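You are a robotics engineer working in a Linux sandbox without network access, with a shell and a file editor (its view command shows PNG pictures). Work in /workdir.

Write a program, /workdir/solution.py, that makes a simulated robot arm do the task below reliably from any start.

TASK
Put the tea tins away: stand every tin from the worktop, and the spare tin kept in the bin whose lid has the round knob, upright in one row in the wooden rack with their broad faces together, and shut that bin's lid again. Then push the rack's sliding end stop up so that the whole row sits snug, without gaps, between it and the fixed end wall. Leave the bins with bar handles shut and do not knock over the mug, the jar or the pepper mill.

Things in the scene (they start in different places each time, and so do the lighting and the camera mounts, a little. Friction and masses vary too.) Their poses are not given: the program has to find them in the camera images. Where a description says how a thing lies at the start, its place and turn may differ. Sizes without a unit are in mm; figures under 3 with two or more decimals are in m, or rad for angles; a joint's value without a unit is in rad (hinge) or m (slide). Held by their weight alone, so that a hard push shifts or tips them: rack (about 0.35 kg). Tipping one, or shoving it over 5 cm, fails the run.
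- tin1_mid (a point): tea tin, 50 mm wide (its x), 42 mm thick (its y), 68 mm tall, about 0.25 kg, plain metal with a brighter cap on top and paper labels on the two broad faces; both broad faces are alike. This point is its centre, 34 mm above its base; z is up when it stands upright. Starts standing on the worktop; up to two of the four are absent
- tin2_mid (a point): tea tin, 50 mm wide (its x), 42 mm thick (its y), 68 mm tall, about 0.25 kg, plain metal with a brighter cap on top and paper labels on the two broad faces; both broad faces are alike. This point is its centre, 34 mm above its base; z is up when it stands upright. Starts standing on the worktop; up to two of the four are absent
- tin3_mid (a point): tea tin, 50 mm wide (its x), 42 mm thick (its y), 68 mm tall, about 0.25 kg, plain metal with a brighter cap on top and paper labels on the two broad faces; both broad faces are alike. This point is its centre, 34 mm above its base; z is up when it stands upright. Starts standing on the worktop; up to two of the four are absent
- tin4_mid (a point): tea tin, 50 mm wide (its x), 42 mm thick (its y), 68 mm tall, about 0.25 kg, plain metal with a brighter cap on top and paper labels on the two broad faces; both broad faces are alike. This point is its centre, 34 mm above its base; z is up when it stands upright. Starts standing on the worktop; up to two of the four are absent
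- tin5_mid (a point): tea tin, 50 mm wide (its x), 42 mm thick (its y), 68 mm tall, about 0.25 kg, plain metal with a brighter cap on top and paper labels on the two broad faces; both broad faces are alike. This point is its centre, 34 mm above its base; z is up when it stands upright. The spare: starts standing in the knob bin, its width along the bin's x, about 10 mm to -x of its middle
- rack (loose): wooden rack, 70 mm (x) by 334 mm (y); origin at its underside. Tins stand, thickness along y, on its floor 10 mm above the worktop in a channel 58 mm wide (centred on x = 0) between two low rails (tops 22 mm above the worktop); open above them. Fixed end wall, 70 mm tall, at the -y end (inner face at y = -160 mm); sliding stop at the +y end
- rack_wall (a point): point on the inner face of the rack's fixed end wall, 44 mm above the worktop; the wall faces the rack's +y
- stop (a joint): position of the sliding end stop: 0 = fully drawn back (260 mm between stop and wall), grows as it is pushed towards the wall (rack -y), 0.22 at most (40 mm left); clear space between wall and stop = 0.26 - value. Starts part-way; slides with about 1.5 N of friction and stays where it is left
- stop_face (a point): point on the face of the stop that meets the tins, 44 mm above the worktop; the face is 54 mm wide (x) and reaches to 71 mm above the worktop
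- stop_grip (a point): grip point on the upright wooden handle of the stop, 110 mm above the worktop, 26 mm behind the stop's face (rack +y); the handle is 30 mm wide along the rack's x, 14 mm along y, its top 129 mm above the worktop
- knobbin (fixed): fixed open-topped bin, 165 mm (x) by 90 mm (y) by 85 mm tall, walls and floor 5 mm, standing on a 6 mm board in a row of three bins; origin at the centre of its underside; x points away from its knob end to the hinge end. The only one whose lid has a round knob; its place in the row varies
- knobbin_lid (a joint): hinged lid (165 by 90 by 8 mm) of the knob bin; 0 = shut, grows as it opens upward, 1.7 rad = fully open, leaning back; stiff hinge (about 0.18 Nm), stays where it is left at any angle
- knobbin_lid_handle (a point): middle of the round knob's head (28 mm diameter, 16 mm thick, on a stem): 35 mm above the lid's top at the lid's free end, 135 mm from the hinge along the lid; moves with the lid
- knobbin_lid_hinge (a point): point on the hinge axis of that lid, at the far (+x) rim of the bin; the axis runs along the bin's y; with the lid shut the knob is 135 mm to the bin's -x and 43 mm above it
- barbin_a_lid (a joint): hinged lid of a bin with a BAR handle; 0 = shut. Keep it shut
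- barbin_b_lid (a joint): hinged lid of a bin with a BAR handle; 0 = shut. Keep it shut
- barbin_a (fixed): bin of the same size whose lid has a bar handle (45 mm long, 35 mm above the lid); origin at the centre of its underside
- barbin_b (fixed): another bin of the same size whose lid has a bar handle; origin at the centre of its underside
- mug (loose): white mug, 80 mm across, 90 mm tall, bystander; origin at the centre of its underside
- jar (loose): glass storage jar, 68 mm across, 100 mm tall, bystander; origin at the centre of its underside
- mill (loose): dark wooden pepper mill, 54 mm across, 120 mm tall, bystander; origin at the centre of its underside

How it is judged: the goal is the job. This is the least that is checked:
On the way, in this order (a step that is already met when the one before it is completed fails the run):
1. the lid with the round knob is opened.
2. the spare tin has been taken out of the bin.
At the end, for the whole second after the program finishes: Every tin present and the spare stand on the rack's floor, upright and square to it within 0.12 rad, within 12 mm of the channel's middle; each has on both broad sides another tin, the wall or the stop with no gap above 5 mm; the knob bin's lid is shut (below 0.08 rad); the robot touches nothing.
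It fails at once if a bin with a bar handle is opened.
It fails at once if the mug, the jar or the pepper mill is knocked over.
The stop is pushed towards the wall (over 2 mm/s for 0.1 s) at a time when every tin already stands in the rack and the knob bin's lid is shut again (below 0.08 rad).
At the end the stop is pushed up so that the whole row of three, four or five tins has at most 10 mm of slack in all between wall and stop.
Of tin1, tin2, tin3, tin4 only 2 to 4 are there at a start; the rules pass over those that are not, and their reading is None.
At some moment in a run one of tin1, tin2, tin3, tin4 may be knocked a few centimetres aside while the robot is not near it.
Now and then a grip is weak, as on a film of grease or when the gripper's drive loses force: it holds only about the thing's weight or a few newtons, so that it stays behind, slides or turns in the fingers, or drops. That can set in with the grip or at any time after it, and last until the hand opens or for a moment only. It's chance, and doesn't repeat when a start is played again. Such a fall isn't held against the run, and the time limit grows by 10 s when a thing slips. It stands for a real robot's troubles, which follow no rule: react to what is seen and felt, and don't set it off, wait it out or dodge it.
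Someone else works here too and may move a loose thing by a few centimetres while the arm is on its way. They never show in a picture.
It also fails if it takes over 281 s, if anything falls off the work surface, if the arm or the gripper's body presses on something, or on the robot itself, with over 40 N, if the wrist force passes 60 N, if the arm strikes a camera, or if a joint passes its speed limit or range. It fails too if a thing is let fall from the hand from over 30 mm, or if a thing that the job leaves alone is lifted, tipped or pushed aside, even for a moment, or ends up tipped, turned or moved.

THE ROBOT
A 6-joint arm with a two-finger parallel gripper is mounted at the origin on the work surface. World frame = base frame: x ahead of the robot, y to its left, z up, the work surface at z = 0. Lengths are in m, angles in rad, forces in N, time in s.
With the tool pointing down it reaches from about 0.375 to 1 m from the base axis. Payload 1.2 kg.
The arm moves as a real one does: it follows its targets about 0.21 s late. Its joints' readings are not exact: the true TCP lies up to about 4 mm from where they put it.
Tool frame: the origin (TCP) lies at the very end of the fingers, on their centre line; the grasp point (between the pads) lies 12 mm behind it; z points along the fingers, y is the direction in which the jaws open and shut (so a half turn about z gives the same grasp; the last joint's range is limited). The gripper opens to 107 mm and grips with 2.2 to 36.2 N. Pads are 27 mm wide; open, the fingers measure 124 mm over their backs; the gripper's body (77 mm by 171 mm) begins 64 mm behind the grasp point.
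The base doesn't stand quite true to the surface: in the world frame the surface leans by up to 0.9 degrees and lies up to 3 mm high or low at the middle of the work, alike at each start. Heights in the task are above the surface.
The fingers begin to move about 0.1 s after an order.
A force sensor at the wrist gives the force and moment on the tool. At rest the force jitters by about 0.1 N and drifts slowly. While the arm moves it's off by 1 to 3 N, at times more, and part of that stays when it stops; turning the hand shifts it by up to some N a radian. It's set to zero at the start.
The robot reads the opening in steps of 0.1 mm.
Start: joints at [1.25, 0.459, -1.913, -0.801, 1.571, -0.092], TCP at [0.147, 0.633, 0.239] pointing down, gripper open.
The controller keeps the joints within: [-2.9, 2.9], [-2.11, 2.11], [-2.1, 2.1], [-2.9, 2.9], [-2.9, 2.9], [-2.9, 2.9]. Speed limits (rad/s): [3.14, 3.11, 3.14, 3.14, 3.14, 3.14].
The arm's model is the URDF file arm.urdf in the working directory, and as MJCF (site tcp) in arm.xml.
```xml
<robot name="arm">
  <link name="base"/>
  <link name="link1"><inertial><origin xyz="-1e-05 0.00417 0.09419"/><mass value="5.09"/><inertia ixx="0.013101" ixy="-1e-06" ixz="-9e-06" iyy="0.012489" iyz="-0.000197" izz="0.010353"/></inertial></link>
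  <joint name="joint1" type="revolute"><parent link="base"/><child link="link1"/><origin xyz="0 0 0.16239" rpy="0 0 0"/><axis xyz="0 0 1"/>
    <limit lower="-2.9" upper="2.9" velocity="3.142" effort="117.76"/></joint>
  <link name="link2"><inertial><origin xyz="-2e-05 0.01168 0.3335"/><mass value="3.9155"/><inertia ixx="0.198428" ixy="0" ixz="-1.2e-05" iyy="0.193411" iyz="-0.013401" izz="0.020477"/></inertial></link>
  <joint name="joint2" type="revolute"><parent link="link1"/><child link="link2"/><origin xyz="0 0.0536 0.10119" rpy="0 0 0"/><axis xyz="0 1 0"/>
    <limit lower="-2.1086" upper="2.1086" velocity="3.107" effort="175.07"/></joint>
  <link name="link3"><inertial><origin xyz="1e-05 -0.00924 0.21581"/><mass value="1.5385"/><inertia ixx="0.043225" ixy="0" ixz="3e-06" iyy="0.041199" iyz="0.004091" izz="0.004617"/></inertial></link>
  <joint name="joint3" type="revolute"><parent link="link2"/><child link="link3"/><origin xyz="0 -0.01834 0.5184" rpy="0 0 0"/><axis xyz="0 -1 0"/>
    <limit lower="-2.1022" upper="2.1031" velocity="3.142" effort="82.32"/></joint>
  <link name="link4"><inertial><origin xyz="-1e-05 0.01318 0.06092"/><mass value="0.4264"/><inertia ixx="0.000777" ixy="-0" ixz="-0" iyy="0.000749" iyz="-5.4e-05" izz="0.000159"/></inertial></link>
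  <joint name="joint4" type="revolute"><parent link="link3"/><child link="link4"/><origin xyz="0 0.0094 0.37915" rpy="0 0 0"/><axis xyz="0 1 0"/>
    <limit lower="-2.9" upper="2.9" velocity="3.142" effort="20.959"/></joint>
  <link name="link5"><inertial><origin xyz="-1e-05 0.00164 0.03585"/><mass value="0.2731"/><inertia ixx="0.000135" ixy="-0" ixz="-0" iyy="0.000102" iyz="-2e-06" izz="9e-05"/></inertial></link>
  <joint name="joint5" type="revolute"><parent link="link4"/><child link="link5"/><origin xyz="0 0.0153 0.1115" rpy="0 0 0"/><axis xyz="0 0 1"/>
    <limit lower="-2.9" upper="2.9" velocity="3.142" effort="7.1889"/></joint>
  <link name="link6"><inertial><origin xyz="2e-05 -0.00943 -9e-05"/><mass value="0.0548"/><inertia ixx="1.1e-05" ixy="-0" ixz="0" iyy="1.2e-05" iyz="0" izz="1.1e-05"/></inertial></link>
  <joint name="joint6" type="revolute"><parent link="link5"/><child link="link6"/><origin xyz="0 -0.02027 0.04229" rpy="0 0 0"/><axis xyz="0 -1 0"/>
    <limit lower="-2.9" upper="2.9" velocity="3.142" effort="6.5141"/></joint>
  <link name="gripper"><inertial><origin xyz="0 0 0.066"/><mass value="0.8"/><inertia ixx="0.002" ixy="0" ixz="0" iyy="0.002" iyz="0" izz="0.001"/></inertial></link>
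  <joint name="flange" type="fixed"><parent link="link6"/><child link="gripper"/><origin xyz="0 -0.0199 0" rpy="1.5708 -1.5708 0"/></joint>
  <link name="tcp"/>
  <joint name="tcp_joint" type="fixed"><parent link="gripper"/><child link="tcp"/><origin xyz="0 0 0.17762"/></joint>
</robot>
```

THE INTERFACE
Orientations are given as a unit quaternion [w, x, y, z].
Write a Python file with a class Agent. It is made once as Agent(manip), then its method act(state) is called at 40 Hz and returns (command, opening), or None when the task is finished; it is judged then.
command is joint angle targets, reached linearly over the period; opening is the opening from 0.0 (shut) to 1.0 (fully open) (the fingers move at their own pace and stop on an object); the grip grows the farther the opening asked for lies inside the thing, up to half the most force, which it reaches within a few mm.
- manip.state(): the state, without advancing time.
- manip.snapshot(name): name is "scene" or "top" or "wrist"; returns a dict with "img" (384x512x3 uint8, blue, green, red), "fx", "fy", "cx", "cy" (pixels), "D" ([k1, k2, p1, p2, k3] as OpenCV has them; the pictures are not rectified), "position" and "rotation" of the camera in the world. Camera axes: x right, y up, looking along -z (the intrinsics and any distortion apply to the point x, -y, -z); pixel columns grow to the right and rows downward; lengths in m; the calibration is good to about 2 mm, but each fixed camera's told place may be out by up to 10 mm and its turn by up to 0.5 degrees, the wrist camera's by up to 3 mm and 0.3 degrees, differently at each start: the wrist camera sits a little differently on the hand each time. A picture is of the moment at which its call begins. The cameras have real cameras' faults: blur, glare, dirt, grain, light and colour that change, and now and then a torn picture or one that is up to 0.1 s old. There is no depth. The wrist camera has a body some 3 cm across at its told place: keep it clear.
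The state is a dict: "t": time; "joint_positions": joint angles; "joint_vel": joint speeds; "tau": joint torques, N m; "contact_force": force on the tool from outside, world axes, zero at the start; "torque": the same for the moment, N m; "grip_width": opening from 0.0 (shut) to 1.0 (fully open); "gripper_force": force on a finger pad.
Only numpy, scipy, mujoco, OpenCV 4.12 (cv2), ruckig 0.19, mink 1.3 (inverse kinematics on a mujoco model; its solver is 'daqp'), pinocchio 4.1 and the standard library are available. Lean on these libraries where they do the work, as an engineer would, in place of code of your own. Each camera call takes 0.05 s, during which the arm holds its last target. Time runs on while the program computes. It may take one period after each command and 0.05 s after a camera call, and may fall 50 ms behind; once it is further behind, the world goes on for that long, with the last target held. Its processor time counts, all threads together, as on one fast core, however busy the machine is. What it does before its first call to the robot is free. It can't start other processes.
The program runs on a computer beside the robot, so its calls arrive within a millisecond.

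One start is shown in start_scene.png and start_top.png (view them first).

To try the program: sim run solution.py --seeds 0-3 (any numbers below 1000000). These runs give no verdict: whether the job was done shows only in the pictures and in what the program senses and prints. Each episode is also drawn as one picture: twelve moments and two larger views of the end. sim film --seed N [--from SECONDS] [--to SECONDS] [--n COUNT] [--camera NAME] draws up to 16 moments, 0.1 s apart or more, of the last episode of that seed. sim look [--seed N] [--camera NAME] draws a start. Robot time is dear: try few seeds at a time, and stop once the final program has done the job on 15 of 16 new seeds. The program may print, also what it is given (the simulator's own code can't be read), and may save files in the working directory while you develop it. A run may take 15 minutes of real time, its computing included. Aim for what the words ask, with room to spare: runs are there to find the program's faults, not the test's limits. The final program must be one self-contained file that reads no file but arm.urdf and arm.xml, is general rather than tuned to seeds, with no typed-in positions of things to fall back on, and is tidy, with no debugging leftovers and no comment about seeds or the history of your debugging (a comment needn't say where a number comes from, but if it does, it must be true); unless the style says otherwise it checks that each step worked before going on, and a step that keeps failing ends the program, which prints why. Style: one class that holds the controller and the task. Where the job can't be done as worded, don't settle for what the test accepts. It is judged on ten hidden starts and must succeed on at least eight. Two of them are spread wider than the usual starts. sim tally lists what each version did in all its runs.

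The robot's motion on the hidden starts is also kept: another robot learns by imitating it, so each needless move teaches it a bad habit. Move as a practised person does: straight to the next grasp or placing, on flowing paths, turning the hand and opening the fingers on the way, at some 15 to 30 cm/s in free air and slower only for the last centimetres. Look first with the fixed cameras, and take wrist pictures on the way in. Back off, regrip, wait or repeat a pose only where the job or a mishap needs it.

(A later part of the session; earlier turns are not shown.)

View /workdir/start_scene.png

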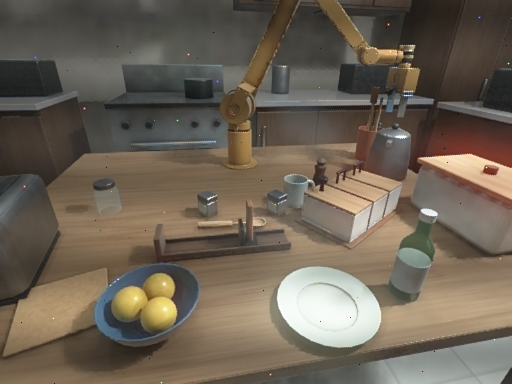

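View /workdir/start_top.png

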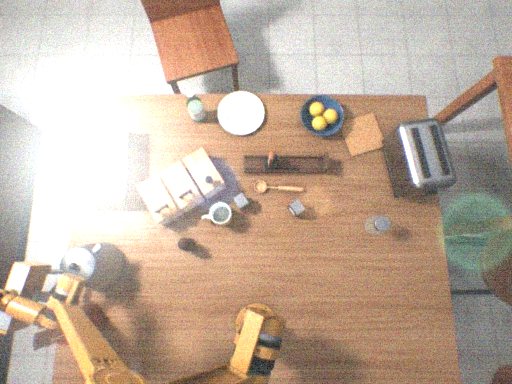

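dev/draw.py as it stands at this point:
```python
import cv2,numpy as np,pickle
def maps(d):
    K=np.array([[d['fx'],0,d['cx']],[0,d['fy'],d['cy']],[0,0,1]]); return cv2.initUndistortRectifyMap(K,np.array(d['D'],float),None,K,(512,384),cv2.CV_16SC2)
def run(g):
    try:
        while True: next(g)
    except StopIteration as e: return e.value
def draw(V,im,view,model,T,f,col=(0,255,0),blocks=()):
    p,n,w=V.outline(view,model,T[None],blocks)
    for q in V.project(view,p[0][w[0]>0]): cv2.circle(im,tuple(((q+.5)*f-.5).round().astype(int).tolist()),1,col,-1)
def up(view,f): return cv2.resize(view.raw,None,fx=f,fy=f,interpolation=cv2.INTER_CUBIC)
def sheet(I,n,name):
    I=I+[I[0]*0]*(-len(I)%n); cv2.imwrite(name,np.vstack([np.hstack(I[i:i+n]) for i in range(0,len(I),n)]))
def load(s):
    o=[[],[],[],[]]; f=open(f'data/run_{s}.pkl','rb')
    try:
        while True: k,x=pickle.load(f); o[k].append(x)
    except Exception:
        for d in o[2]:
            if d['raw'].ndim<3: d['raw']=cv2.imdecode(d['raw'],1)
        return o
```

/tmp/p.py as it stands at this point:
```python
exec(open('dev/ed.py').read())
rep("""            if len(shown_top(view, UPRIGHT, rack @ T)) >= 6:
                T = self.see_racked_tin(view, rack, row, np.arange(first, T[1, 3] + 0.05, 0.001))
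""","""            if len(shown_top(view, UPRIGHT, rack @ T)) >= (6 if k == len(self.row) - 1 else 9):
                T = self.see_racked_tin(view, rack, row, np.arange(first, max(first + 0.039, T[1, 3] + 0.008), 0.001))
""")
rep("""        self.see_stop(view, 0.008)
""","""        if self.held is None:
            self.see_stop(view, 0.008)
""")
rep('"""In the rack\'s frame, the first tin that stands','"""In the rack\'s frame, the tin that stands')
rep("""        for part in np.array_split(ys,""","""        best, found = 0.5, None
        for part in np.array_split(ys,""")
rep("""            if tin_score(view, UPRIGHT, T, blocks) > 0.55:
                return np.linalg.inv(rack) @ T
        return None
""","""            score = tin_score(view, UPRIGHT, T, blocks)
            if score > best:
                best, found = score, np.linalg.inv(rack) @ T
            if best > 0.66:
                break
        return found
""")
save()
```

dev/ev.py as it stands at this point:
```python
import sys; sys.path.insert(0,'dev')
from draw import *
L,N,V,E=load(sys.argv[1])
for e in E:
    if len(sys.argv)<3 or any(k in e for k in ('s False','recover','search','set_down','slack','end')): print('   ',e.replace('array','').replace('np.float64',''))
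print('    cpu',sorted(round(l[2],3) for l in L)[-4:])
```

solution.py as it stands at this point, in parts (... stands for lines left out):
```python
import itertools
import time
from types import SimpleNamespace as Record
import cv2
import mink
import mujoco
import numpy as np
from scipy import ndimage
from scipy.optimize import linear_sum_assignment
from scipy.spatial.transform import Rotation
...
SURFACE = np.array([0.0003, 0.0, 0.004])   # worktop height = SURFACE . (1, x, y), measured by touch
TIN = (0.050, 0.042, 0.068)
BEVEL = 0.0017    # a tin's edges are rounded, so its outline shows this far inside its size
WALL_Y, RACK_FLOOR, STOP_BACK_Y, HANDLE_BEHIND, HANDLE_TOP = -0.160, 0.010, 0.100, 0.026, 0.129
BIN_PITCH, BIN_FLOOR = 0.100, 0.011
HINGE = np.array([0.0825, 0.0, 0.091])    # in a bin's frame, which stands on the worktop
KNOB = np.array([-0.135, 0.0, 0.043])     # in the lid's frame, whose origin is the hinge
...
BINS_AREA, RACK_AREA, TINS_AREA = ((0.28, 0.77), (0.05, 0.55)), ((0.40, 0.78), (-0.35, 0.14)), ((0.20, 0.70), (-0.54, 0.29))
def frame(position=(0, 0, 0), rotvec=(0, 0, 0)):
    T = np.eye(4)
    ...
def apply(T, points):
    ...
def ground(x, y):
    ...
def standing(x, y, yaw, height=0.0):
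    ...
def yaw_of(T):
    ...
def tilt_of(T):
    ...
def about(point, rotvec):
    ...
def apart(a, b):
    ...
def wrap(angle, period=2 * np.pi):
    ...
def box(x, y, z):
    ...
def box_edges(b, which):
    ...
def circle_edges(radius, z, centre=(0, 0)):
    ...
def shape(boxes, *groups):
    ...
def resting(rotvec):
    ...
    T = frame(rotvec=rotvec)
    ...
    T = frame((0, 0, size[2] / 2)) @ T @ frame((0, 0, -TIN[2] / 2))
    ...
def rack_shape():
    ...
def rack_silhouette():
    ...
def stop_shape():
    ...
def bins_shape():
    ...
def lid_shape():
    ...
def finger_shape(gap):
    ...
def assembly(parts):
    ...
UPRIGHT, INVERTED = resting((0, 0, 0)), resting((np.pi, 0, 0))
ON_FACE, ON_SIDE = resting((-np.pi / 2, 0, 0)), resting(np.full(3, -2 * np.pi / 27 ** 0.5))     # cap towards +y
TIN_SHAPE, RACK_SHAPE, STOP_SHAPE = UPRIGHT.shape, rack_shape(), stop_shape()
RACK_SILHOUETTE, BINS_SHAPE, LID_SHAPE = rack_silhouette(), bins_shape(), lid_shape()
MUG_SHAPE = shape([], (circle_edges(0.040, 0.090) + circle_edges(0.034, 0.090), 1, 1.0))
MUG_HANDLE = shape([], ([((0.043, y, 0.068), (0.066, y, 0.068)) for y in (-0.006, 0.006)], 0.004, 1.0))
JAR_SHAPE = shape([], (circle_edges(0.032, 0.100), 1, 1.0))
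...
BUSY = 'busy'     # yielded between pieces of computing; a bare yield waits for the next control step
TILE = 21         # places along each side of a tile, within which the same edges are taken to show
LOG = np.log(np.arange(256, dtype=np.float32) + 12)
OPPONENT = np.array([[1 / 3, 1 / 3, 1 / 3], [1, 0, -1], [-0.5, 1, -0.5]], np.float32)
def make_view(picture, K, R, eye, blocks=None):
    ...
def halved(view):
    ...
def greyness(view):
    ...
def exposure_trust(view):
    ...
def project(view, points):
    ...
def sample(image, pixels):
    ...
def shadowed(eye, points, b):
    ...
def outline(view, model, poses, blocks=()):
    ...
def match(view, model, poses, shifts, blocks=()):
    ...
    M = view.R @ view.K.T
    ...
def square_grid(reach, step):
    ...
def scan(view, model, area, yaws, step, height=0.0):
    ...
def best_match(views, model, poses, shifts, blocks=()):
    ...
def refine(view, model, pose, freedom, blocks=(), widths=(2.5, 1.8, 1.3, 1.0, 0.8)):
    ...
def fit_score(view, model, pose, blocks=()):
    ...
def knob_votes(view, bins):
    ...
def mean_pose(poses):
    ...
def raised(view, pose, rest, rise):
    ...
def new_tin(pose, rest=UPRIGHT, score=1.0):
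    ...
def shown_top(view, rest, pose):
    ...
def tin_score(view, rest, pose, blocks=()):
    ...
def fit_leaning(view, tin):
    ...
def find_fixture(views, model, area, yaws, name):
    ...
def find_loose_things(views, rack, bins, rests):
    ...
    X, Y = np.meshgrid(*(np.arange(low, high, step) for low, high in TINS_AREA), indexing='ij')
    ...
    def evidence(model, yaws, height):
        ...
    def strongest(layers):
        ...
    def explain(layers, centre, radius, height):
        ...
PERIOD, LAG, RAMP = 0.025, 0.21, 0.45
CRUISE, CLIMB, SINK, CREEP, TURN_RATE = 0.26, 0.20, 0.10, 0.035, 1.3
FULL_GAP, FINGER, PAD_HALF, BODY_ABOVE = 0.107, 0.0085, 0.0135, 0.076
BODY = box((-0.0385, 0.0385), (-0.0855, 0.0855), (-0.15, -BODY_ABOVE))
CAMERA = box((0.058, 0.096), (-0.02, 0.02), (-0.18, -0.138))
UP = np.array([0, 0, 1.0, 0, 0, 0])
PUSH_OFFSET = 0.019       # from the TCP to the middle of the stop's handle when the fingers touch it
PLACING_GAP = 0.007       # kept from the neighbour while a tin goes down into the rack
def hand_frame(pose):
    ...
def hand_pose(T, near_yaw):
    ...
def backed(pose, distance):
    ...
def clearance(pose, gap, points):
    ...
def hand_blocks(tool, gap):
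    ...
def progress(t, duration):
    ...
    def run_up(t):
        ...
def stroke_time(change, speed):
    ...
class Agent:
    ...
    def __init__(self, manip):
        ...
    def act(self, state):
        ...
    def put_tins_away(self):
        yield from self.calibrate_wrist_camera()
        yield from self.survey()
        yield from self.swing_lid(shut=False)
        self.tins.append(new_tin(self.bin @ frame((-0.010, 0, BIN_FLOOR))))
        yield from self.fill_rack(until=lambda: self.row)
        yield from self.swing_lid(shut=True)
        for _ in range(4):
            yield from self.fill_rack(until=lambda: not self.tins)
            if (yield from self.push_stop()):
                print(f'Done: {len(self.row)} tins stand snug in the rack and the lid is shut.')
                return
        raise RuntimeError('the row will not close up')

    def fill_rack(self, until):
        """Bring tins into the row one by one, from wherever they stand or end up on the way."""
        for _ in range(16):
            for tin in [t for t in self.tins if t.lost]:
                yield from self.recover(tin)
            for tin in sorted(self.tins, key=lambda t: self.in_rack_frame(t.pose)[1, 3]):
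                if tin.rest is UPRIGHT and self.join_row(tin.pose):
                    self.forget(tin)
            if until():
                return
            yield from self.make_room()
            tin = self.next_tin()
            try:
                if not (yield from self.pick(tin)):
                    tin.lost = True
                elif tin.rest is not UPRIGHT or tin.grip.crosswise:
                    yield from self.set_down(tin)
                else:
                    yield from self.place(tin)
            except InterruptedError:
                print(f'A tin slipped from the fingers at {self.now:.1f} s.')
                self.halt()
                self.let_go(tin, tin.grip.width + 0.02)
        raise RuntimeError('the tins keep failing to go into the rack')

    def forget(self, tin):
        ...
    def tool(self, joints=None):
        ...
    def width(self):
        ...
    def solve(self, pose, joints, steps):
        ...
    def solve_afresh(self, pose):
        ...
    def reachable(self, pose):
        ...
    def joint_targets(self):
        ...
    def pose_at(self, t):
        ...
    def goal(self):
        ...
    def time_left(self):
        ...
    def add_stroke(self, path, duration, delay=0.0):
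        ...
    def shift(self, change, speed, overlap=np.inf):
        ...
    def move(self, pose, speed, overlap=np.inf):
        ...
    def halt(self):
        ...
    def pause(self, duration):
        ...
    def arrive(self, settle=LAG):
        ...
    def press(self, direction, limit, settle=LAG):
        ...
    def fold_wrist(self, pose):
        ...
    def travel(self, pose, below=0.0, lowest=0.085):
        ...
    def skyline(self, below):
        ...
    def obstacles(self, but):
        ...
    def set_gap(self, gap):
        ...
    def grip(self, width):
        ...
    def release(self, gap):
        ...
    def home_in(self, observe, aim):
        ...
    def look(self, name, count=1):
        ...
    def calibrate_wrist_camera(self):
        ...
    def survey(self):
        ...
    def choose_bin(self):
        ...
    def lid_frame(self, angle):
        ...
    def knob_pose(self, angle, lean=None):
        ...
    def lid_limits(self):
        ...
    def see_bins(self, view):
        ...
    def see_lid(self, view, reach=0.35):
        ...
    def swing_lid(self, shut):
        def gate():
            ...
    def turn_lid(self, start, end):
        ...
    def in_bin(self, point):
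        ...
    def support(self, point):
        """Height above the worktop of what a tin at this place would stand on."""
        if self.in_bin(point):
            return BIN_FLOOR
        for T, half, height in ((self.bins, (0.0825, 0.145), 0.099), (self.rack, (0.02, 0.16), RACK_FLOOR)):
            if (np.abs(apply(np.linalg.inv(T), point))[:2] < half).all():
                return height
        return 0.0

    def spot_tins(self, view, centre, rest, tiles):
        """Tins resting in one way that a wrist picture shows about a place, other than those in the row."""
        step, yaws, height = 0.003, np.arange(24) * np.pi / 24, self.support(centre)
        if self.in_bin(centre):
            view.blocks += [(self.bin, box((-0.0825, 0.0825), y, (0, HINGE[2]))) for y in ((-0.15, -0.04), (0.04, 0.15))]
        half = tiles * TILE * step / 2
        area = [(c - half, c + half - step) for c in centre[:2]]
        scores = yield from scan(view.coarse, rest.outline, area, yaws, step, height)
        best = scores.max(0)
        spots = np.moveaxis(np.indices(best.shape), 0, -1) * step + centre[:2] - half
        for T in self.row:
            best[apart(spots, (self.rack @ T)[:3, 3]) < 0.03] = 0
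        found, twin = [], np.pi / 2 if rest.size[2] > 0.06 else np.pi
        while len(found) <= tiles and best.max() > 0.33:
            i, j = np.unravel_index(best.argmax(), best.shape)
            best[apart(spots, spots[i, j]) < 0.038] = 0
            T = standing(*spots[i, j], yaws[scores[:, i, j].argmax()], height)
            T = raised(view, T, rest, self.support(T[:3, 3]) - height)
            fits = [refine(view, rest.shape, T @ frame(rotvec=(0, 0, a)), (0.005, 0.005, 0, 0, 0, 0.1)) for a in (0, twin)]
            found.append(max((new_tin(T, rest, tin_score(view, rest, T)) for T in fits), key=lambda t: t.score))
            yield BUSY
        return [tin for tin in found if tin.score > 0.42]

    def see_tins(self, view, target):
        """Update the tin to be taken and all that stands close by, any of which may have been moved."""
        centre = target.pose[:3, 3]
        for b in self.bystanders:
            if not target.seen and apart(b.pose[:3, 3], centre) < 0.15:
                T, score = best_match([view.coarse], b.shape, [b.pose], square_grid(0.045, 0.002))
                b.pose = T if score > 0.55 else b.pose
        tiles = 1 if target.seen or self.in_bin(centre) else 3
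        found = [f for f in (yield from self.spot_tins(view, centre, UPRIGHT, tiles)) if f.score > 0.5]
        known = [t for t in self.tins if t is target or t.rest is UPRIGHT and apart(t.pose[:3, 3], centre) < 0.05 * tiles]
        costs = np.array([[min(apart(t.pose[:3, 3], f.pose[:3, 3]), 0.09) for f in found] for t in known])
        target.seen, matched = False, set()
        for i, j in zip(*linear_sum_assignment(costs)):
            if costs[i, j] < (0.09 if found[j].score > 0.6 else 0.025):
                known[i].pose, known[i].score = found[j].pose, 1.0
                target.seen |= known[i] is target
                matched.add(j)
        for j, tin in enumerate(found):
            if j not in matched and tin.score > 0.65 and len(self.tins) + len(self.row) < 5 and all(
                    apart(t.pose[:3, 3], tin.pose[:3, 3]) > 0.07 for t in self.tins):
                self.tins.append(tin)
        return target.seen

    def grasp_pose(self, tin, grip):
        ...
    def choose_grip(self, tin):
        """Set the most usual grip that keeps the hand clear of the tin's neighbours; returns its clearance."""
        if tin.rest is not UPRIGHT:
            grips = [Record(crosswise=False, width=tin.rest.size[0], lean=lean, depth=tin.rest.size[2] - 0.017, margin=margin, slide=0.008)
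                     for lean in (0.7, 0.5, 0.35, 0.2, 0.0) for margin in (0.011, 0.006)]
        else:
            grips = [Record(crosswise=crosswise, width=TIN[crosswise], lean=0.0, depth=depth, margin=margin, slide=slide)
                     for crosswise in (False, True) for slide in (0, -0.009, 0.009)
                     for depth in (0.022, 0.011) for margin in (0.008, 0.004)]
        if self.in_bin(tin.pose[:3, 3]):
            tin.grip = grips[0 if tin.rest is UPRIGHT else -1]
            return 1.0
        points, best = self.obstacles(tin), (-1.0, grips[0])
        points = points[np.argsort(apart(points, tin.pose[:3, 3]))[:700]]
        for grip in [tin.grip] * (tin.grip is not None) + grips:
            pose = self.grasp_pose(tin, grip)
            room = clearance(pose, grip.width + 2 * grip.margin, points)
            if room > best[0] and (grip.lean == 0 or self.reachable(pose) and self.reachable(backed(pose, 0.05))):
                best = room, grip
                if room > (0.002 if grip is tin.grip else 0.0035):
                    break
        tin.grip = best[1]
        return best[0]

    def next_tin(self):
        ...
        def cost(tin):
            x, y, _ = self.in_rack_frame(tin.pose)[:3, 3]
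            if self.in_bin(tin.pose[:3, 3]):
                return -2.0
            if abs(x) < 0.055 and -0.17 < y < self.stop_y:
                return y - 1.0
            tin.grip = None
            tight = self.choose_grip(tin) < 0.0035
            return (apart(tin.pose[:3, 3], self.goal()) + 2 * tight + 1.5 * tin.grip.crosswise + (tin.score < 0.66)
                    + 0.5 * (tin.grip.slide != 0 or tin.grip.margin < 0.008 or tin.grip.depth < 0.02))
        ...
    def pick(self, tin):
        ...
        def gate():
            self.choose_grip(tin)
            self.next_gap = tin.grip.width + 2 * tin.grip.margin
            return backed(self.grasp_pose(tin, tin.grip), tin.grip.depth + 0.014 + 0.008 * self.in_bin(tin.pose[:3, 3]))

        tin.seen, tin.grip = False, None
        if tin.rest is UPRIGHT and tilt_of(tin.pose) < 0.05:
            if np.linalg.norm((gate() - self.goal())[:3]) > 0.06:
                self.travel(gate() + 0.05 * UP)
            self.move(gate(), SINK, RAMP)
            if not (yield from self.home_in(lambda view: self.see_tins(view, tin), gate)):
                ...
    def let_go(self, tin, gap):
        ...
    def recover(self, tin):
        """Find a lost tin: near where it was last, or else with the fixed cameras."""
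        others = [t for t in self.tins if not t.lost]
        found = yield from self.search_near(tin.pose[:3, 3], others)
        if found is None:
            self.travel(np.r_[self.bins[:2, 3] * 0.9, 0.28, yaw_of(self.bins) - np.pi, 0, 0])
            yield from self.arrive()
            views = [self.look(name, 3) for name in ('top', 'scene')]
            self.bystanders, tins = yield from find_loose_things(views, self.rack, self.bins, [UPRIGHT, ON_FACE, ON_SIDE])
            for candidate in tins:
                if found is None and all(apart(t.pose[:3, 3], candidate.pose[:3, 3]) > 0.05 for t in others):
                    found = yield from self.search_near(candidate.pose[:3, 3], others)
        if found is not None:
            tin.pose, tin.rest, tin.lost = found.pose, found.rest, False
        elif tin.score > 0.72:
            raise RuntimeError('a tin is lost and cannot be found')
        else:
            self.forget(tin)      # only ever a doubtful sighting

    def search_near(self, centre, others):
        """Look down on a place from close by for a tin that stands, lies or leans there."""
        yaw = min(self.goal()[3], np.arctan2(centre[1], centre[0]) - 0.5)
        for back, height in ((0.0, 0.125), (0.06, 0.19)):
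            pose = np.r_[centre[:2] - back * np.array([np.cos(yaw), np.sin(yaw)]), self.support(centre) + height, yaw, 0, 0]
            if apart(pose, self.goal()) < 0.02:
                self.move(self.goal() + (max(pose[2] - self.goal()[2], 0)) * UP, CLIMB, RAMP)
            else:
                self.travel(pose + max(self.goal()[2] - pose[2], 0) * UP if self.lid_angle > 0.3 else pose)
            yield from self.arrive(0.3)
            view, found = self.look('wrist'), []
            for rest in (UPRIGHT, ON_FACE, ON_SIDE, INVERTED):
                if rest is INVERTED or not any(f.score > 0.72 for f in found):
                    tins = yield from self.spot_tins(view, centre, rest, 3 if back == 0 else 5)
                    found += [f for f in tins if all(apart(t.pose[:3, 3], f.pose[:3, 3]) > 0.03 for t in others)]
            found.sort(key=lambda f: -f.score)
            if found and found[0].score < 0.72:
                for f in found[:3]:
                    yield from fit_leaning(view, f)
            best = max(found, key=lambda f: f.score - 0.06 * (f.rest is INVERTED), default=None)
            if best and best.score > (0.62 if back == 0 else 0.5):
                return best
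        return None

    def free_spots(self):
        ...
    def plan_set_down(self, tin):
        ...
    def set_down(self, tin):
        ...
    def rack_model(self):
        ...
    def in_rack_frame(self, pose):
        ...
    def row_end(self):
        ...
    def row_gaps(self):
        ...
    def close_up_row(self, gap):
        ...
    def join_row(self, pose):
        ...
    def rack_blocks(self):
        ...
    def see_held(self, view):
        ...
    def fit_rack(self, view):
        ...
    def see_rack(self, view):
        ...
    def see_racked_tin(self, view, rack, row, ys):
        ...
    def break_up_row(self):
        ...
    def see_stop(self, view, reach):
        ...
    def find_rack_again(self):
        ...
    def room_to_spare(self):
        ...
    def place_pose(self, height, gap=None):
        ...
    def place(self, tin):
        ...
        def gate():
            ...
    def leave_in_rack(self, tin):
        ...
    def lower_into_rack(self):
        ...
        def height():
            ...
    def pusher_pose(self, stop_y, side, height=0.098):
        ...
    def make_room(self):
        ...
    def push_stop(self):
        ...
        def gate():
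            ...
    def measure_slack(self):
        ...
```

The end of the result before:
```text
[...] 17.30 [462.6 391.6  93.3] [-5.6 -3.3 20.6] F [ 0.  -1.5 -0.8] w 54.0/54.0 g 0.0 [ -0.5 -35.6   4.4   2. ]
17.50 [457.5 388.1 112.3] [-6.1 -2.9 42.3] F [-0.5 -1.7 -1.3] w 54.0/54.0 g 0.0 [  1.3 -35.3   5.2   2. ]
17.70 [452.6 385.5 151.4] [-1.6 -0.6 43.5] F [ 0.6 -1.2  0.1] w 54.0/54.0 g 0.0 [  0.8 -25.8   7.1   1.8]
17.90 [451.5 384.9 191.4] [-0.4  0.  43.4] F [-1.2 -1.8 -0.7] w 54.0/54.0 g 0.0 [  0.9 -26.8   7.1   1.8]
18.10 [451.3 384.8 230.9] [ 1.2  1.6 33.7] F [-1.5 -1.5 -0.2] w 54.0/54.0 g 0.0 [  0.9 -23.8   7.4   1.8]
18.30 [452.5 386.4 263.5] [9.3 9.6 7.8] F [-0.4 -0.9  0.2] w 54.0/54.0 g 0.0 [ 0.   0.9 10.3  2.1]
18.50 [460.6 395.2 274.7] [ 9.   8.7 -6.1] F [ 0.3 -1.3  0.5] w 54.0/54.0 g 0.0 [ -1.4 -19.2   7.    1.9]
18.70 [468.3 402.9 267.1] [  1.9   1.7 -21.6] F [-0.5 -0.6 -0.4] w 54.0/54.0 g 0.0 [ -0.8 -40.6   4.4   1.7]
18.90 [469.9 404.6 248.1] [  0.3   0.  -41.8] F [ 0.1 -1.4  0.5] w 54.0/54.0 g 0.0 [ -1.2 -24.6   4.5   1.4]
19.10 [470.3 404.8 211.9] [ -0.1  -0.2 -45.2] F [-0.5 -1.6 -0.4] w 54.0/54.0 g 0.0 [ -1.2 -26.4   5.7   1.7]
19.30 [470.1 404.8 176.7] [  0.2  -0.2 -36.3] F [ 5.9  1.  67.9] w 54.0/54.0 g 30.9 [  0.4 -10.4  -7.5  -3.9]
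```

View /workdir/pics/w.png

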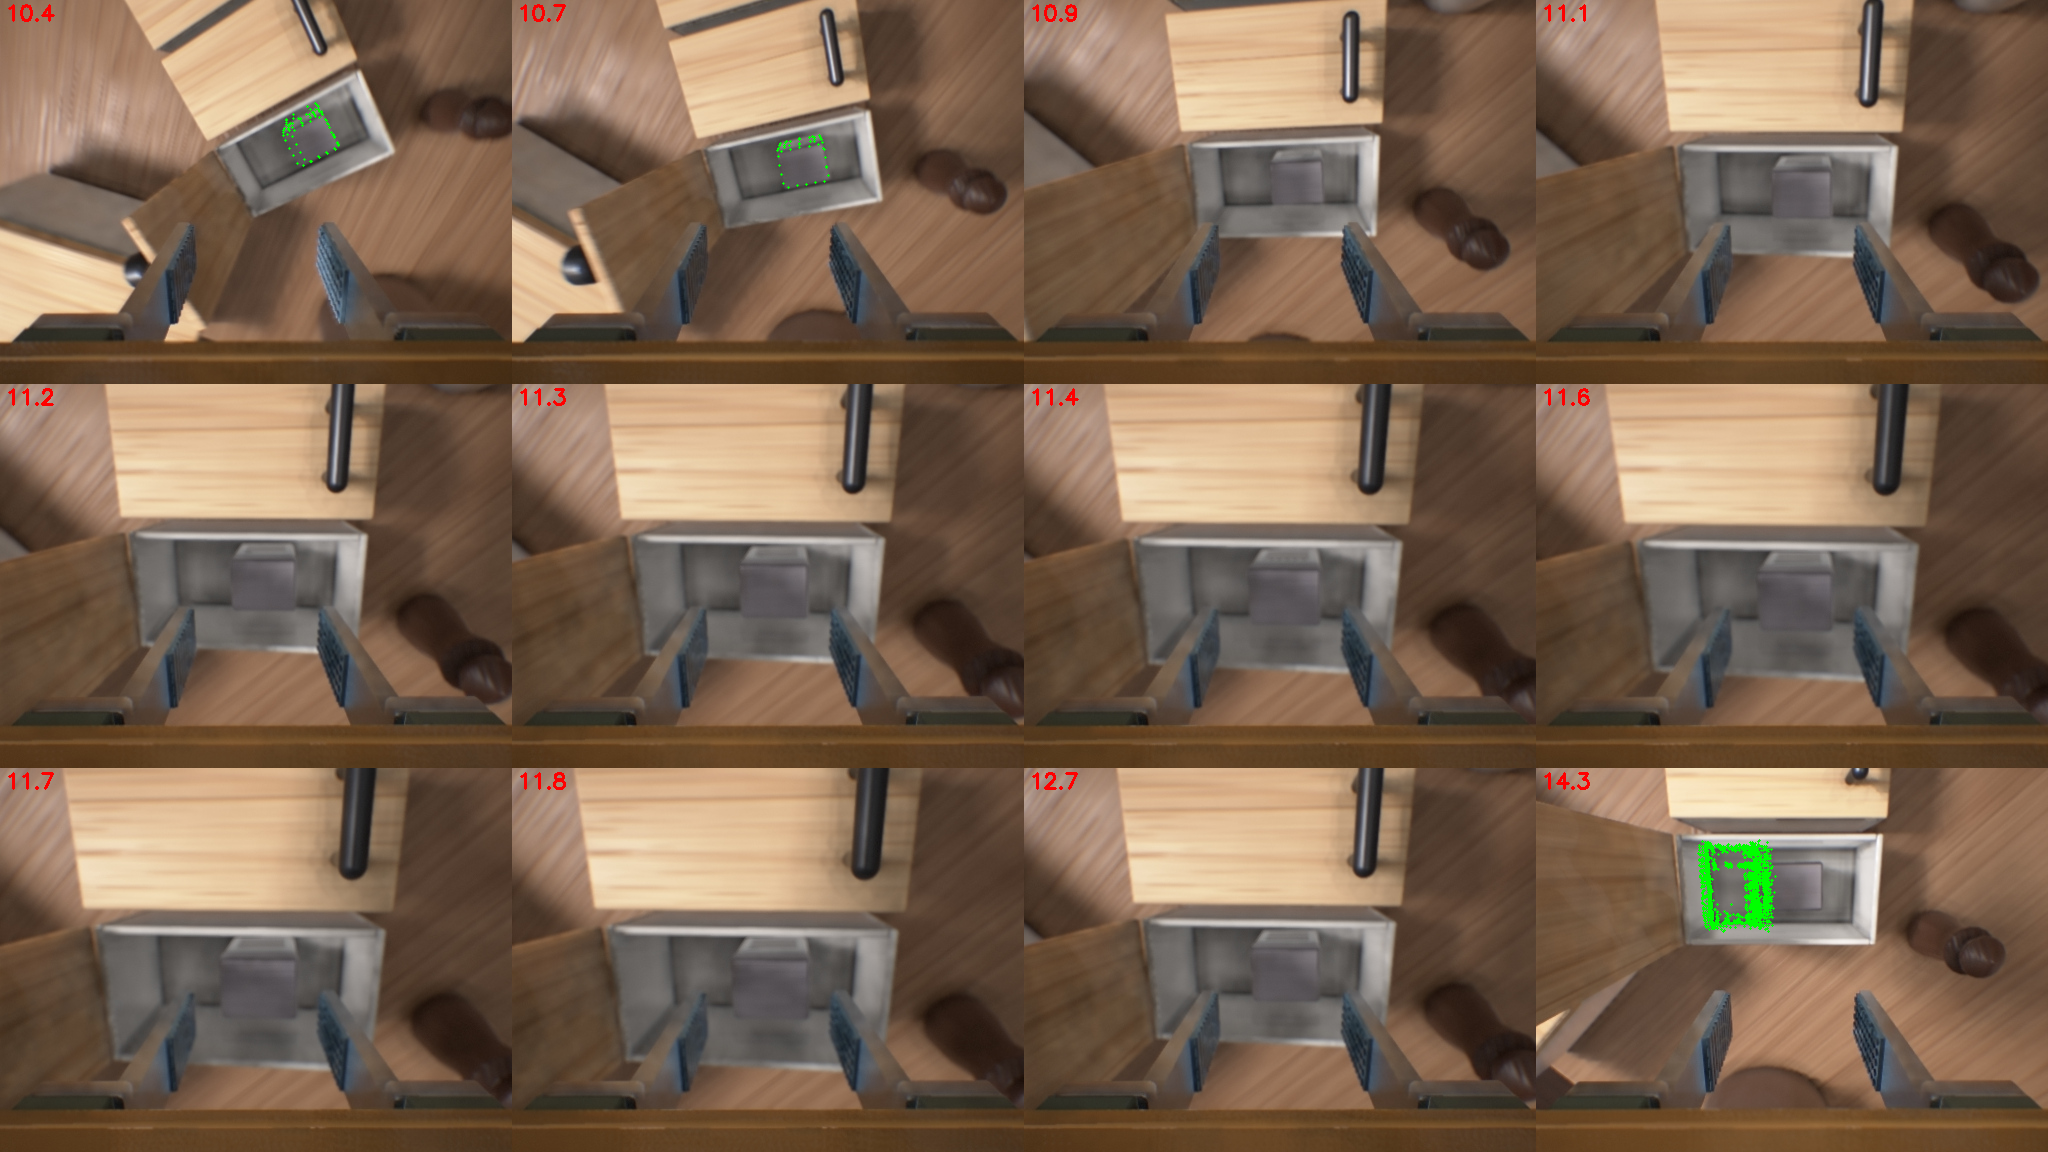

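```bash
cd /workdir; export OPENBLAS_NUM_THREADS=1; cat > /tmp/sp.py <<'E'
import sys; sys.path.insert(0,'.');sys.path.insert(0,'dev')
from solution import *; from draw import *
np.set_printoptions(suppress=True)
for sd in (903,0,1,2,4,6,8,11,18):
    L,N,Vs,E=load(sd)
    bins=[T for t,n,i,m,T,b in N if n=='see_bins' and t<6][-1]
    tool=[l[3] for l in L if l[0]['t']>5.6][0]
    k=round(apply(np.linalg.inv(bins),tool[:3,3])[1]/.1); B=bins@frame((0,k*.1,0)); o=[]
    for d in Vs:
        p=apply(np.linalg.inv(B),d['tool'][:3,3])
        if d['name']=='wrist' and (9.3<d['t']<15 or 17<d['t']<22 and p[2]>.2) and (d['held'] is None) and abs(p[0]-.02)<.09 and abs(p[1])<.1:
            v=make_view(d['raw'],d['K'],d['R'],d['eye'],d['blocks'][:5]+[(B, box((-0.0825, 0.0825), y, (0, HINGE[2]))) for y in ((-0.15, -0.04), (0.04, 0.15))]); c=halved(v)
            poses=[B@frame((-.01,0,BIN_FLOOR),(0,0,a)) for a in np.arange(-4,5)*.05]; sh=square_grid(.018,.001); t0=time.process_time()
            sc=match(v,TIN_SHAPE,poses,sh)-5*np.linalg.norm(sh,axis=1); k,m=np.unravel_index(sc.argmax(),sc.shape)
            T=refine(v,TIN_SHAPE,frame(sh[m])@poses[k],(.002,.002,0,0,0,.04),widths=(1.3,1,.8)); A=np.linalg.inv(B)@T
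            o.append('%.1f (%.1f %.1f %.2f) s%.2f/%.2f'%(d['t'],*A[:2,3]*1e3,yaw_of(A),sc[k,m],fit_score(v,TIN_SHAPE,T)))
    print(sd,' | '.join(o),'cpu %.3f'%(time.process_time()-t0))
E
python /tmp/sp.py
```

```text
903 10.4 (-11.1 -2.2 -0.00) s0.60/0.60 | 10.7 (-11.3 -1.5 -0.01) s0.60/0.61 | 10.9 (-11.4 -0.1 0.01) s0.48/0.49 | 11.1 (-11.2 -0.8 0.01) s0.49/0.50 | 11.2 (-11.2 -1.0 0.03) s0.46/0.46 | 11.3 (-11.4 -4.4 0.00) s0.39/0.41 | 11.4 (-11.1 -1.3 0.03) s0.36/0.37 | 11.6 (-11.3 -4.2 0.00) s0.36/0.38 | 11.7 (-11.2 -1.9 0.01) s0.36/0.37 | 11.8 (-10.7 -2.9 -0.03) s0.35/0.36 | 12.7 (-11.0 -2.6 -0.02) s0.35/0.37 | 14.3 (-12.4 -3.0 0.01) s0.68/0.71 cpu 0.009
0 9.7 (-7.9 4.3 -0.03) s0.80/0.82 | 9.8 (-8.5 3.8 -0.04) s0.83/0.84 | 11.7 (-7.3 4.3 -0.01) s0.63/0.66 | 12.0 (-7.5 4.2 -0.04) s0.64/0.66 | 12.2 (-7.7 4.1 -0.04) s0.66/0.69 | 12.4 (-7.9 3.9 -0.04) s0.58/0.62 | 21.3 (-11.5 -23.3 -0.00) s0.17/-0.01 | 21.5 (-10.2 -24.8 0.05) s0.40/-0.00 cpu 0.008
1 10.3 (-9.7 9.6 0.06) s0.65/0.69 | 10.6 (-9.8 9.5 0.06) s0.69/0.73 | 10.8 (-9.9 9.2 0.05) s0.69/0.73 | 11.0 (-9.9 9.1 0.05) s0.71/0.75 | 19.6 (-10.5 -21.1 -0.10) s0.13/-0.00 | 19.7 (-7.7 -22.7 -0.00) s0.25/-0.04 cpu 0.011
2 10.4 (-5.0 5.9 0.10) s0.76/0.79 | 10.6 (-4.9 5.4 0.10) s0.75/0.78 | 10.8 (-4.7 5.0 0.10) s0.69/0.71 | 11.0 (-4.6 4.8 0.10) s0.67/0.70 | 20.9 (-11.7 2.7 -0.07) s0.19/0.21 | 21.1 (-11.7 8.2 -0.00) s0.39/0.42 cpu 0.009
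4 10.4 (-7.7 -3.0 0.01) s0.67/0.70 | 10.6 (-7.7 -2.9 -0.00) s0.69/0.72 | 10.9 (-7.8 -3.6 -0.02) s0.72/0.74 | 11.1 (-7.5 -4.3 -0.01) s0.65/0.68 | 20.4 (-26.2 -15.5 0.04) s0.22/0.30 cpu 0.010
6 10.5 (-13.3 2.4 0.00) s0.58/0.61 | 10.7 (-13.5 2.0 0.01) s0.56/0.59 | 11.0 (-13.5 1.6 -0.00) s0.53/0.55 | 11.2 (-13.4 1.2 -0.00) s0.54/0.56 | 19.6 (-32.6 -14.3 -0.08) s0.10/0.29 | 19.8 (0.5 -22.4 -0.00) s0.25/-0.12 cpu 0.009
8 10.4 (-11.3 -1.3 -0.08) s0.79/0.79 | 10.6 (-11.3 -2.0 -0.08) s0.76/0.78 | 10.8 (-11.3 -2.9 -0.08) s0.78/0.80 | 11.0 (-11.1 -3.3 -0.08) s0.75/0.77 cpu 0.010
11 10.4 (-11.4 -0.3 -0.06) s0.68/0.69 | 10.6 (-11.4 -1.0 -0.06) s0.66/0.67 | 10.8 (-11.2 -1.5 -0.06) s0.60/0.63 | 11.0 (-10.9 -1.7 -0.06) s0.66/0.67 | 20.9 (-24.7 -15.8 -0.00) s0.19/0.28 | 21.0 (0.4 -24.0 0.08) s0.35/-0.14 cpu 0.009
18 10.4 (-7.0 -5.9 -0.09) s0.66/0.70 | 10.6 (-7.0 -6.2 -0.10) s0.62/0.65 | 10.8 (-7.1 -6.7 -0.10) s0.57/0.62 | 11.0 (-6.8 -7.1 -0.09) s0.63/0.68 cpu 0.010
```

```bash
cd /workdir; export OPENBLAS_NUM_THREADS=1; cat > /tmp/p.py <<'E'
exec(open('dev/ed.py').read())
rep("""        if self.in_bin(centre):
            view.blocks += [(self.bin, box((-0.0825, 0.0825), y, (0, HINGE[2]))) for y in ((-0.15, -0.04), (0.04, 0.15))]
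""","")
rep("return [tin for tin in found if tin.score > 0.42]","return [tin for tin in found if tin.score > 0.42 and not self.in_bin(tin.pose[:3, 3])]")
rep("tiles = 1 if target.seen or self.in_bin(centre) else 3","tiles = 1 if target.seen else 3")
rep("""    def see_tins(self, view, target):""",'''    def see_spare(self, view, tin):
        """Update the tin in the bin. It shows faintly, grey on grey, so it is only sought near its known place."""
        walls = [(self.bin, box((-0.0825, 0.0825), y, (0, HINGE[2]))) for y in ((-0.15, -0.04), (0.04, 0.15))]
        poses, shifts = [tin.pose @ frame(rotvec=(0, 0, a)) for a in np.arange(-4, 5) * 0.05], square_grid(0.018, 0.001)
        scores = match(view, TIN_SHAPE, poses, shifts, walls) - 5 * np.linalg.norm(shifts, axis=1)
        yield BUSY
        k, m = np.unravel_index(scores.argmax(), scores.shape)
        if scores[k, m] > (0.45 if tin.seen else 0.3):
            tin.pose = refine(view, TIN_SHAPE, frame(shifts[m]) @ poses[k], (0.002, 0.002, 0, 0, 0, 0.04), walls, (1.3, 1.0, 0.8))
            tin.seen = True
        return scores[k, m] > 0.25

    def see_tins(self, view, target):''')
rep("""            if not (yield from self.home_in(lambda view: self.see_tins(view, tin), gate)):""","""            see = self.see_spare if self.in_bin(tin.pose[:3, 3]) else self.see_tins
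            if not (yield from self.home_in(lambda view: see(view, tin), gate)):""")
rep("yield from self.fill_rack(until=lambda: self.row)","yield from self.fill_rack(until=lambda: not any(self.in_bin(tin.pose[:3, 3]) for tin in self.tins))")
rep("""                self.let_go(tin, tin.grip.width + 0.02)
""","""                self.let_go(tin, tin.grip.width + 0.02)
                tin.lost = not self.in_bin(tin.pose[:3, 3])
""")
rep("""        elif tin.score > 0.72:
""","""        elif self.in_bin(tin.pose[:3, 3]):
            tin.lost = False
        elif tin.score > 0.72:
""")
between("            if apart(pose, self.goal()) < 0.02:","            yield from self.arrive(0.3)","""            if self.lid_angle > 0.3 and apart(centre, self.bin[:3, 3]) < 0.28:       # stay above the open lid
                pose[2] = 0.275
            if apart(pose, self.goal()) < 0.02:
                self.move(self.goal() + max(pose[2] - self.goal()[2], 0) * UP, CLIMB, RAMP)
            else:
                self.travel(pose)
""")
rep("""        if self.in_bin(tin.pose[:3, 3]):
            tin.grip = grips[0 if tin.rest is UPRIGHT else -1]
""","""        if self.in_bin(tin.pose[:3, 3]):
            tin.grip = grips[0]
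""")
rep("""        if self.in_bin(point):
            return BIN_FLOOR
""","""        if self.in_bin(point):
            return BIN_FLOOR
""")
save()
E
python /tmp/p.py; echo '{1:0.45,2:2.8}' > dev/drops; P=dev/drop.py Q=1 bash dev/r.sh 3 | cut -c1-200;  Q=1 bash dev/r.sh 37 41 45 | cut -c1-200
```

```text
seed 3: ran (11.8 s, 0.23 s of it while the program computed)
  peaks (forces smoothed over 0.04 s; joint_speed as a share of its limit): {'wrist_N': 8.88, 'joint_speed': 0.43}
  printed:
    Traceback (most recent call last):
      File "<string>", line 51, in act
      File "<string>", line 600, in act
      File "<string>", line 35, in whole
      File "<string>", line 618, in put_tins_away
      File "<string>", line 640, in fill_rack
      File "<string>", line 19, in f
      File "<string>", line 1124, in pick
      File "<string>", line 19, in f
      File "<string>", line 831, in home_in
      File "<string>", line 1032, in see_spare
    TypeError: refine() takes from 4 to 5 positional arguments but 6 were given
seed 3 drawn, picture: /workdir/pics/film_74_3.png
    cpu [0.028, 0.028, 0.035, 0.072]
seed 37: ran (11.75 s, 0.23 s of it while the program computed)
  peaks (forces smoothed over 0.04 s; joint_speed as a share of its limit): {'wrist_N': 6.02, 'joint_speed': 0.42}
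  printed:
    Traceback (most recent call last):
      File "/workdir/dev/log.py", line 51, in act
        try: r=super().act(st)
               ~~~~~~~~~~~^^^^
      File "<string>", line 600, in act
      File "/workdir/dev/log.py", line 35, in whole
        yield from s.put_tins_away()
      File "<string>", line 618, in put_tins_away
      File "<string>", line 640, in fill_rack
      File "/workdir/dev/log.py", line 19, in f
        t=s.state['t']; r=yield from g(*a,**k); x=''
                          ^^^^^^^^^^^^^^^^^^^^
      File "<string>", line 1124, in pick
      File "/workdir/dev/log.py", line 19, in f
        t=s.state['t']; r=yield from g(*a,**k); x=''
                          ^^^^^^^^^^^^^^^^^^^^
      File "<string>", line 831, in home_in
      File "<string>", line 1032, in see_spare
    TypeError: refine() takes from 4 to 5 positional arguments but 6 were given
seed 37 drawn, picture: /workdir/pics/film_75_37.png
    cpu [0.027, 0.028, 0.034, 0.07]
seed 41: ran (11.78 s, 0.26 s of it while the program computed)
  peaks (forces smoothed over 0.04 s; joint_speed as a share of its limit): {'wrist_N': 5.28, 'joint_speed': 0.44}
  printed:
    Traceback (most recent call last):
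      File "/workdir/dev/log.py", line 51, in act
        try: r=super().act(st)
               ~~~~~~~~~~~^^^^
      File "<string>", line 600, in act
      File "/workdir/dev/log.py", line 35, in whole
        yield from s.put_tins_away()
      File "<string>", line 618, in put_tins_away
      File "<string>", line 640, in fill_rack
      File "/workdir/dev/log.py", line 19, in f
        t=s.state['t']; r=yield from g(*a,**k); x=''
                          ^^^^^^^^^^^^^^^^^^^^
      File "<string>", line 1124, in pick
      File "/workdir/dev/log.py", line 19, in f
        t=s.state['t']; r=yield from g(*a,**k); x=''
                          ^^^^^^^^^^^^^^^^^^^^
      File "<string>", line 831, in home_in
      File "<string>", line 1032, in see_spare
    TypeError: refine() takes from 4 to 5 positional arguments but 6 were given
seed 41 drawn, picture: /workdir/pics/film_76_41.png
    cpu [0.029, 0.029, 0.033, 0.073]
seed 45: ran (11.72 s, 0.22 s of it while the program computed)
  peaks (forces smoothed over 0.04 s; joint_speed as a share of its limit): {'wrist_N': 5.9, 'joint_speed': 0.41}
  printed:
    Traceback (most recent call last):
      File "/workdir/dev/log.py", line 51, in act
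        try: r=super().act(st)
               ~~~~~~~~~~~^^^^
      File "<string>", line 600, in act
      File "/workdir/dev/log.py", line 35, in whole
        yield from s.put_tins_away()
      File "<string>", line 618, in put_tins_away
      File "<string>", line 640, in fill_rack
      File "/workdir/dev/log.py", line 19, in f
        t=s.state['t']; r=yield from g(*a,**k); x=''
                          ^^^^^^^^^^^^^^^^^^^^
      File "<string>", line 1124, in pick
      File "/workdir/dev/log.py", line 19, in f
        t=s.state['t']; r=yield from g(*a,**k); x=''
                          ^^^^^^^^^^^^^^^^^^^^
      File "<string>", line 831, in home_in
      File "<string>", line 1032, in see_spare
    TypeError: refine() takes from 4 to 5 positional arguments but 6 were given
seed 45 drawn, picture: /workdir/pics/film_77_45.png
    cpu [0.028, 0.029, 0.036, 0.075]
```

```bash
cd /workdir; export OPENBLAS_NUM_THREADS=1; sed -i 's/walls, (1.3, 1.0, 0.8))/walls, widths=(1.3, 1.0, 0.8))/' solution.py
cat > dev/r.sh <<'E'
for s in "$@"; do rm -f data/run_tmp.pkl; sim run ${P:-dev/log.py} --seeds $s | grep -v '^1 run' | tee /tmp/out; mv data/run_tmp.pkl data/run_$s.pkl; python dev/ev.py $s $Q; grep -q Traceback /tmp/out && exit 1; done; exit 0
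E
(P=dev/drop.py Q=1 bash dev/r.sh 3 && Q=1 bash dev/r.sh 37 41 45) | cut -c1-200
```

```text
seed 3: ran (147.38 s, 0.21 s of it while the program computed)
  peaks (forces smoothed over 0.04 s; joint_speed as a share of its limit): {'wrist_N': 32.14, 'joint_speed': 0.45}; upsets: ['tin1 was moved 25 mm at 17.9 s', 'tin4 knocked at 34.8 s']
  printed:
    A tin slipped from the fingers at 13.5 s.
    A tin slipped from the fingers at 19.2 s.
    The row was found disturbed at 87.2 s.
    Done: 5 tins stand snug in the rack and the lid is shut.
    CHECK n 5 x [-0.6 -0.2 -0.1  0.   0.6] gaps [ 2.9  0.9 -0.1 -0.3  0.3  1. ] yaw [ 0.    0.    0.    0.   -0.01] s [0.96 0.97 0.96 0.96 0.94] slack 4.9 lid 0.000
seed 3 drawn, picture: /workdir/pics/film_78_3.png
    23.03 search_near (([0.05 , 0.042, 0.068]), False, np.float32(0.65), ([ 0.427, -0.054,  0.008]), (0.45))
    23.03 recover 3.88s None 
    46.86 home_in 2.67s False 
    46.86 pick 2.67s False ({'crosswise': False, 'width': 0.05, 'lean': 0.0, 'depth': 0.022, 'margin': 0.008, 'slide': 0}, ([0.05 , 0.042, 0.068]))
    48.26 search_near (([0.042, 0.068, 0.05 ]), False, np.float32(0.8), ([ 0.477, -0.109, -0.   ]), (0.0))
    48.26 recover 1.40s None 
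    64.76 set_down 4.45s None 
    66.76 search_near (([0.05 , 0.042, 0.068]), False, np.float32(0.91), ([ 0.4  , -0.36 , -0.001]), (0.0))
    66.76 recover 2.00s None 
    85.66 set_down 4.27s None 
    87.21 search_near (([0.05 , 0.042, 0.068]), False, np.float32(0.88), ([ 0.396, -0.368, -0.001]), (0.0))
    87.21 recover 1.55s None 
    91.96 lower_into_rack 0.60s False ('base', ([  -1.1, -133.6,   76.6]), 'held', ([ 0.4, -0.4, 47.2]), ([-0.   , -0.006]))
    93.31 lower_into_rack 0.75s False ('base', ([   0.4, -131.6,   63.1]), 'held', ([-11.8,   3.7,  43.1]), ([ 0.226, -0.073]))
    95.06 lower_into_rack 0.92s False ('base', ([  -4. , -132.7,   40.6]), 'held', ([-37.1,   3.9,  51.8]), ([ 0.416, -0.085]))
    97.58 lower_into_rack 1.32s False ('base', ([  -0.4, -138.6,   19.8]), 'held', ([-41.4,  -0.4,  52.8]), ([ 0.429, -0.037]))
    101.83 set_down 4.25s None 
    104.36 search_near (([0.05 , 0.042, 0.068]), False, np.float32(0.9), ([ 0.604, -0.189,  0.01 ]), (0.0))
    104.36 recover 2.53s None 
    105.43 search_near (([0.05 , 0.042, 0.068]), False, np.float32(0.94), ([ 0.604, -0.147,  0.01 ]), (0.0))
    105.43 recover 1.08s None 
    106.63 search_near (([0.05 , 0.042, 0.068]), False, np.float32(0.93), ([ 0.604, -0.105,  0.01 ]), (0.0))
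    106.63 recover 1.20s None 
    108.83 search_near (([0.05 , 0.042, 0.068]), False, np.float32(0.87), ([ 0.356, -0.235, -0.001]), (0.0))
    108.83 recover 2.20s None 
    144.58 slack 1.3877787807814457e-17
    144.58 end
    cpu [0.035, 0.035, 0.045, 0.067]
seed 37: ran (48.64 s, 0.22 s of it while the program computed)
  peaks (forces smoothed over 0.04 s; joint_speed as a share of its limit): {'wrist_N': 9.57, 'joint_speed': 0.51}
  printed:
    Done: 3 tins stand snug in the rack and the lid is shut.
    CHECK n 3 x [-3.2 -3.5 -3.5] gaps [-11.9   1.2   0.4  -1. ] yaw [-0.01 -0.02 -0.01] s [0.97 0.97 0.97] slack -11.2 lid 0.000
seed 37 drawn, picture: /workdir/pics/film_79_37.png
    46.07 slack -2.7755575615628914e-17
    46.07 end
    cpu [0.032, 0.039, 0.041, 0.074]
seed 41: ran (47.84 s, 0.22 s of it while the program computed)
  peaks (forces smoothed over 0.04 s; joint_speed as a share of its limit): {'wrist_N': 10.86, 'joint_speed': 0.46}; upsets: ['tin1 was moved 15 mm at 14.6 s']
  printed:
    Done: 3 tins stand snug in the rack and the lid is shut.
    CHECK n 3 x [ 3.1  0.1 -0.5] gaps [ 2.1  0.3 -0.1 -0.3] yaw [-0.  0. -0.] s [0.97 0.97 0.97] slack 2.0 lid 0.000
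seed 41 drawn, picture: /workdir/pics/film_80_41.png
    45.27 slack 0.0020000000000000018
    45.27 end
    cpu [0.033, 0.037, 0.038, 0.072]
seed 45: ran (55.98 s, 0.26 s of it while the program computed)
  peaks (forces smoothed over 0.04 s; joint_speed as a share of its limit): {'wrist_N': 10.58, 'joint_speed': 0.41}; upsets: ['tin1 knocked at 54.1 s']
  printed:
    Done: 4 tins stand snug in the rack and the lid is shut.
    CHECK n 4 x [-0.9 -1.6 -2.5 -3.3] gaps [ 1.5  0.2 -0.2 -0.   0.7] yaw [0.01 0.01 0.01 0.01] s [0.95 0.96 0.96 0.95] slack 2.2 lid 0.000
seed 45 drawn, picture: /workdir/pics/film_81_45.png
    53.33 slack 0.0020000000000000018
    53.33 end
    cpu [0.04, 0.041, 0.045, 0.078]
```

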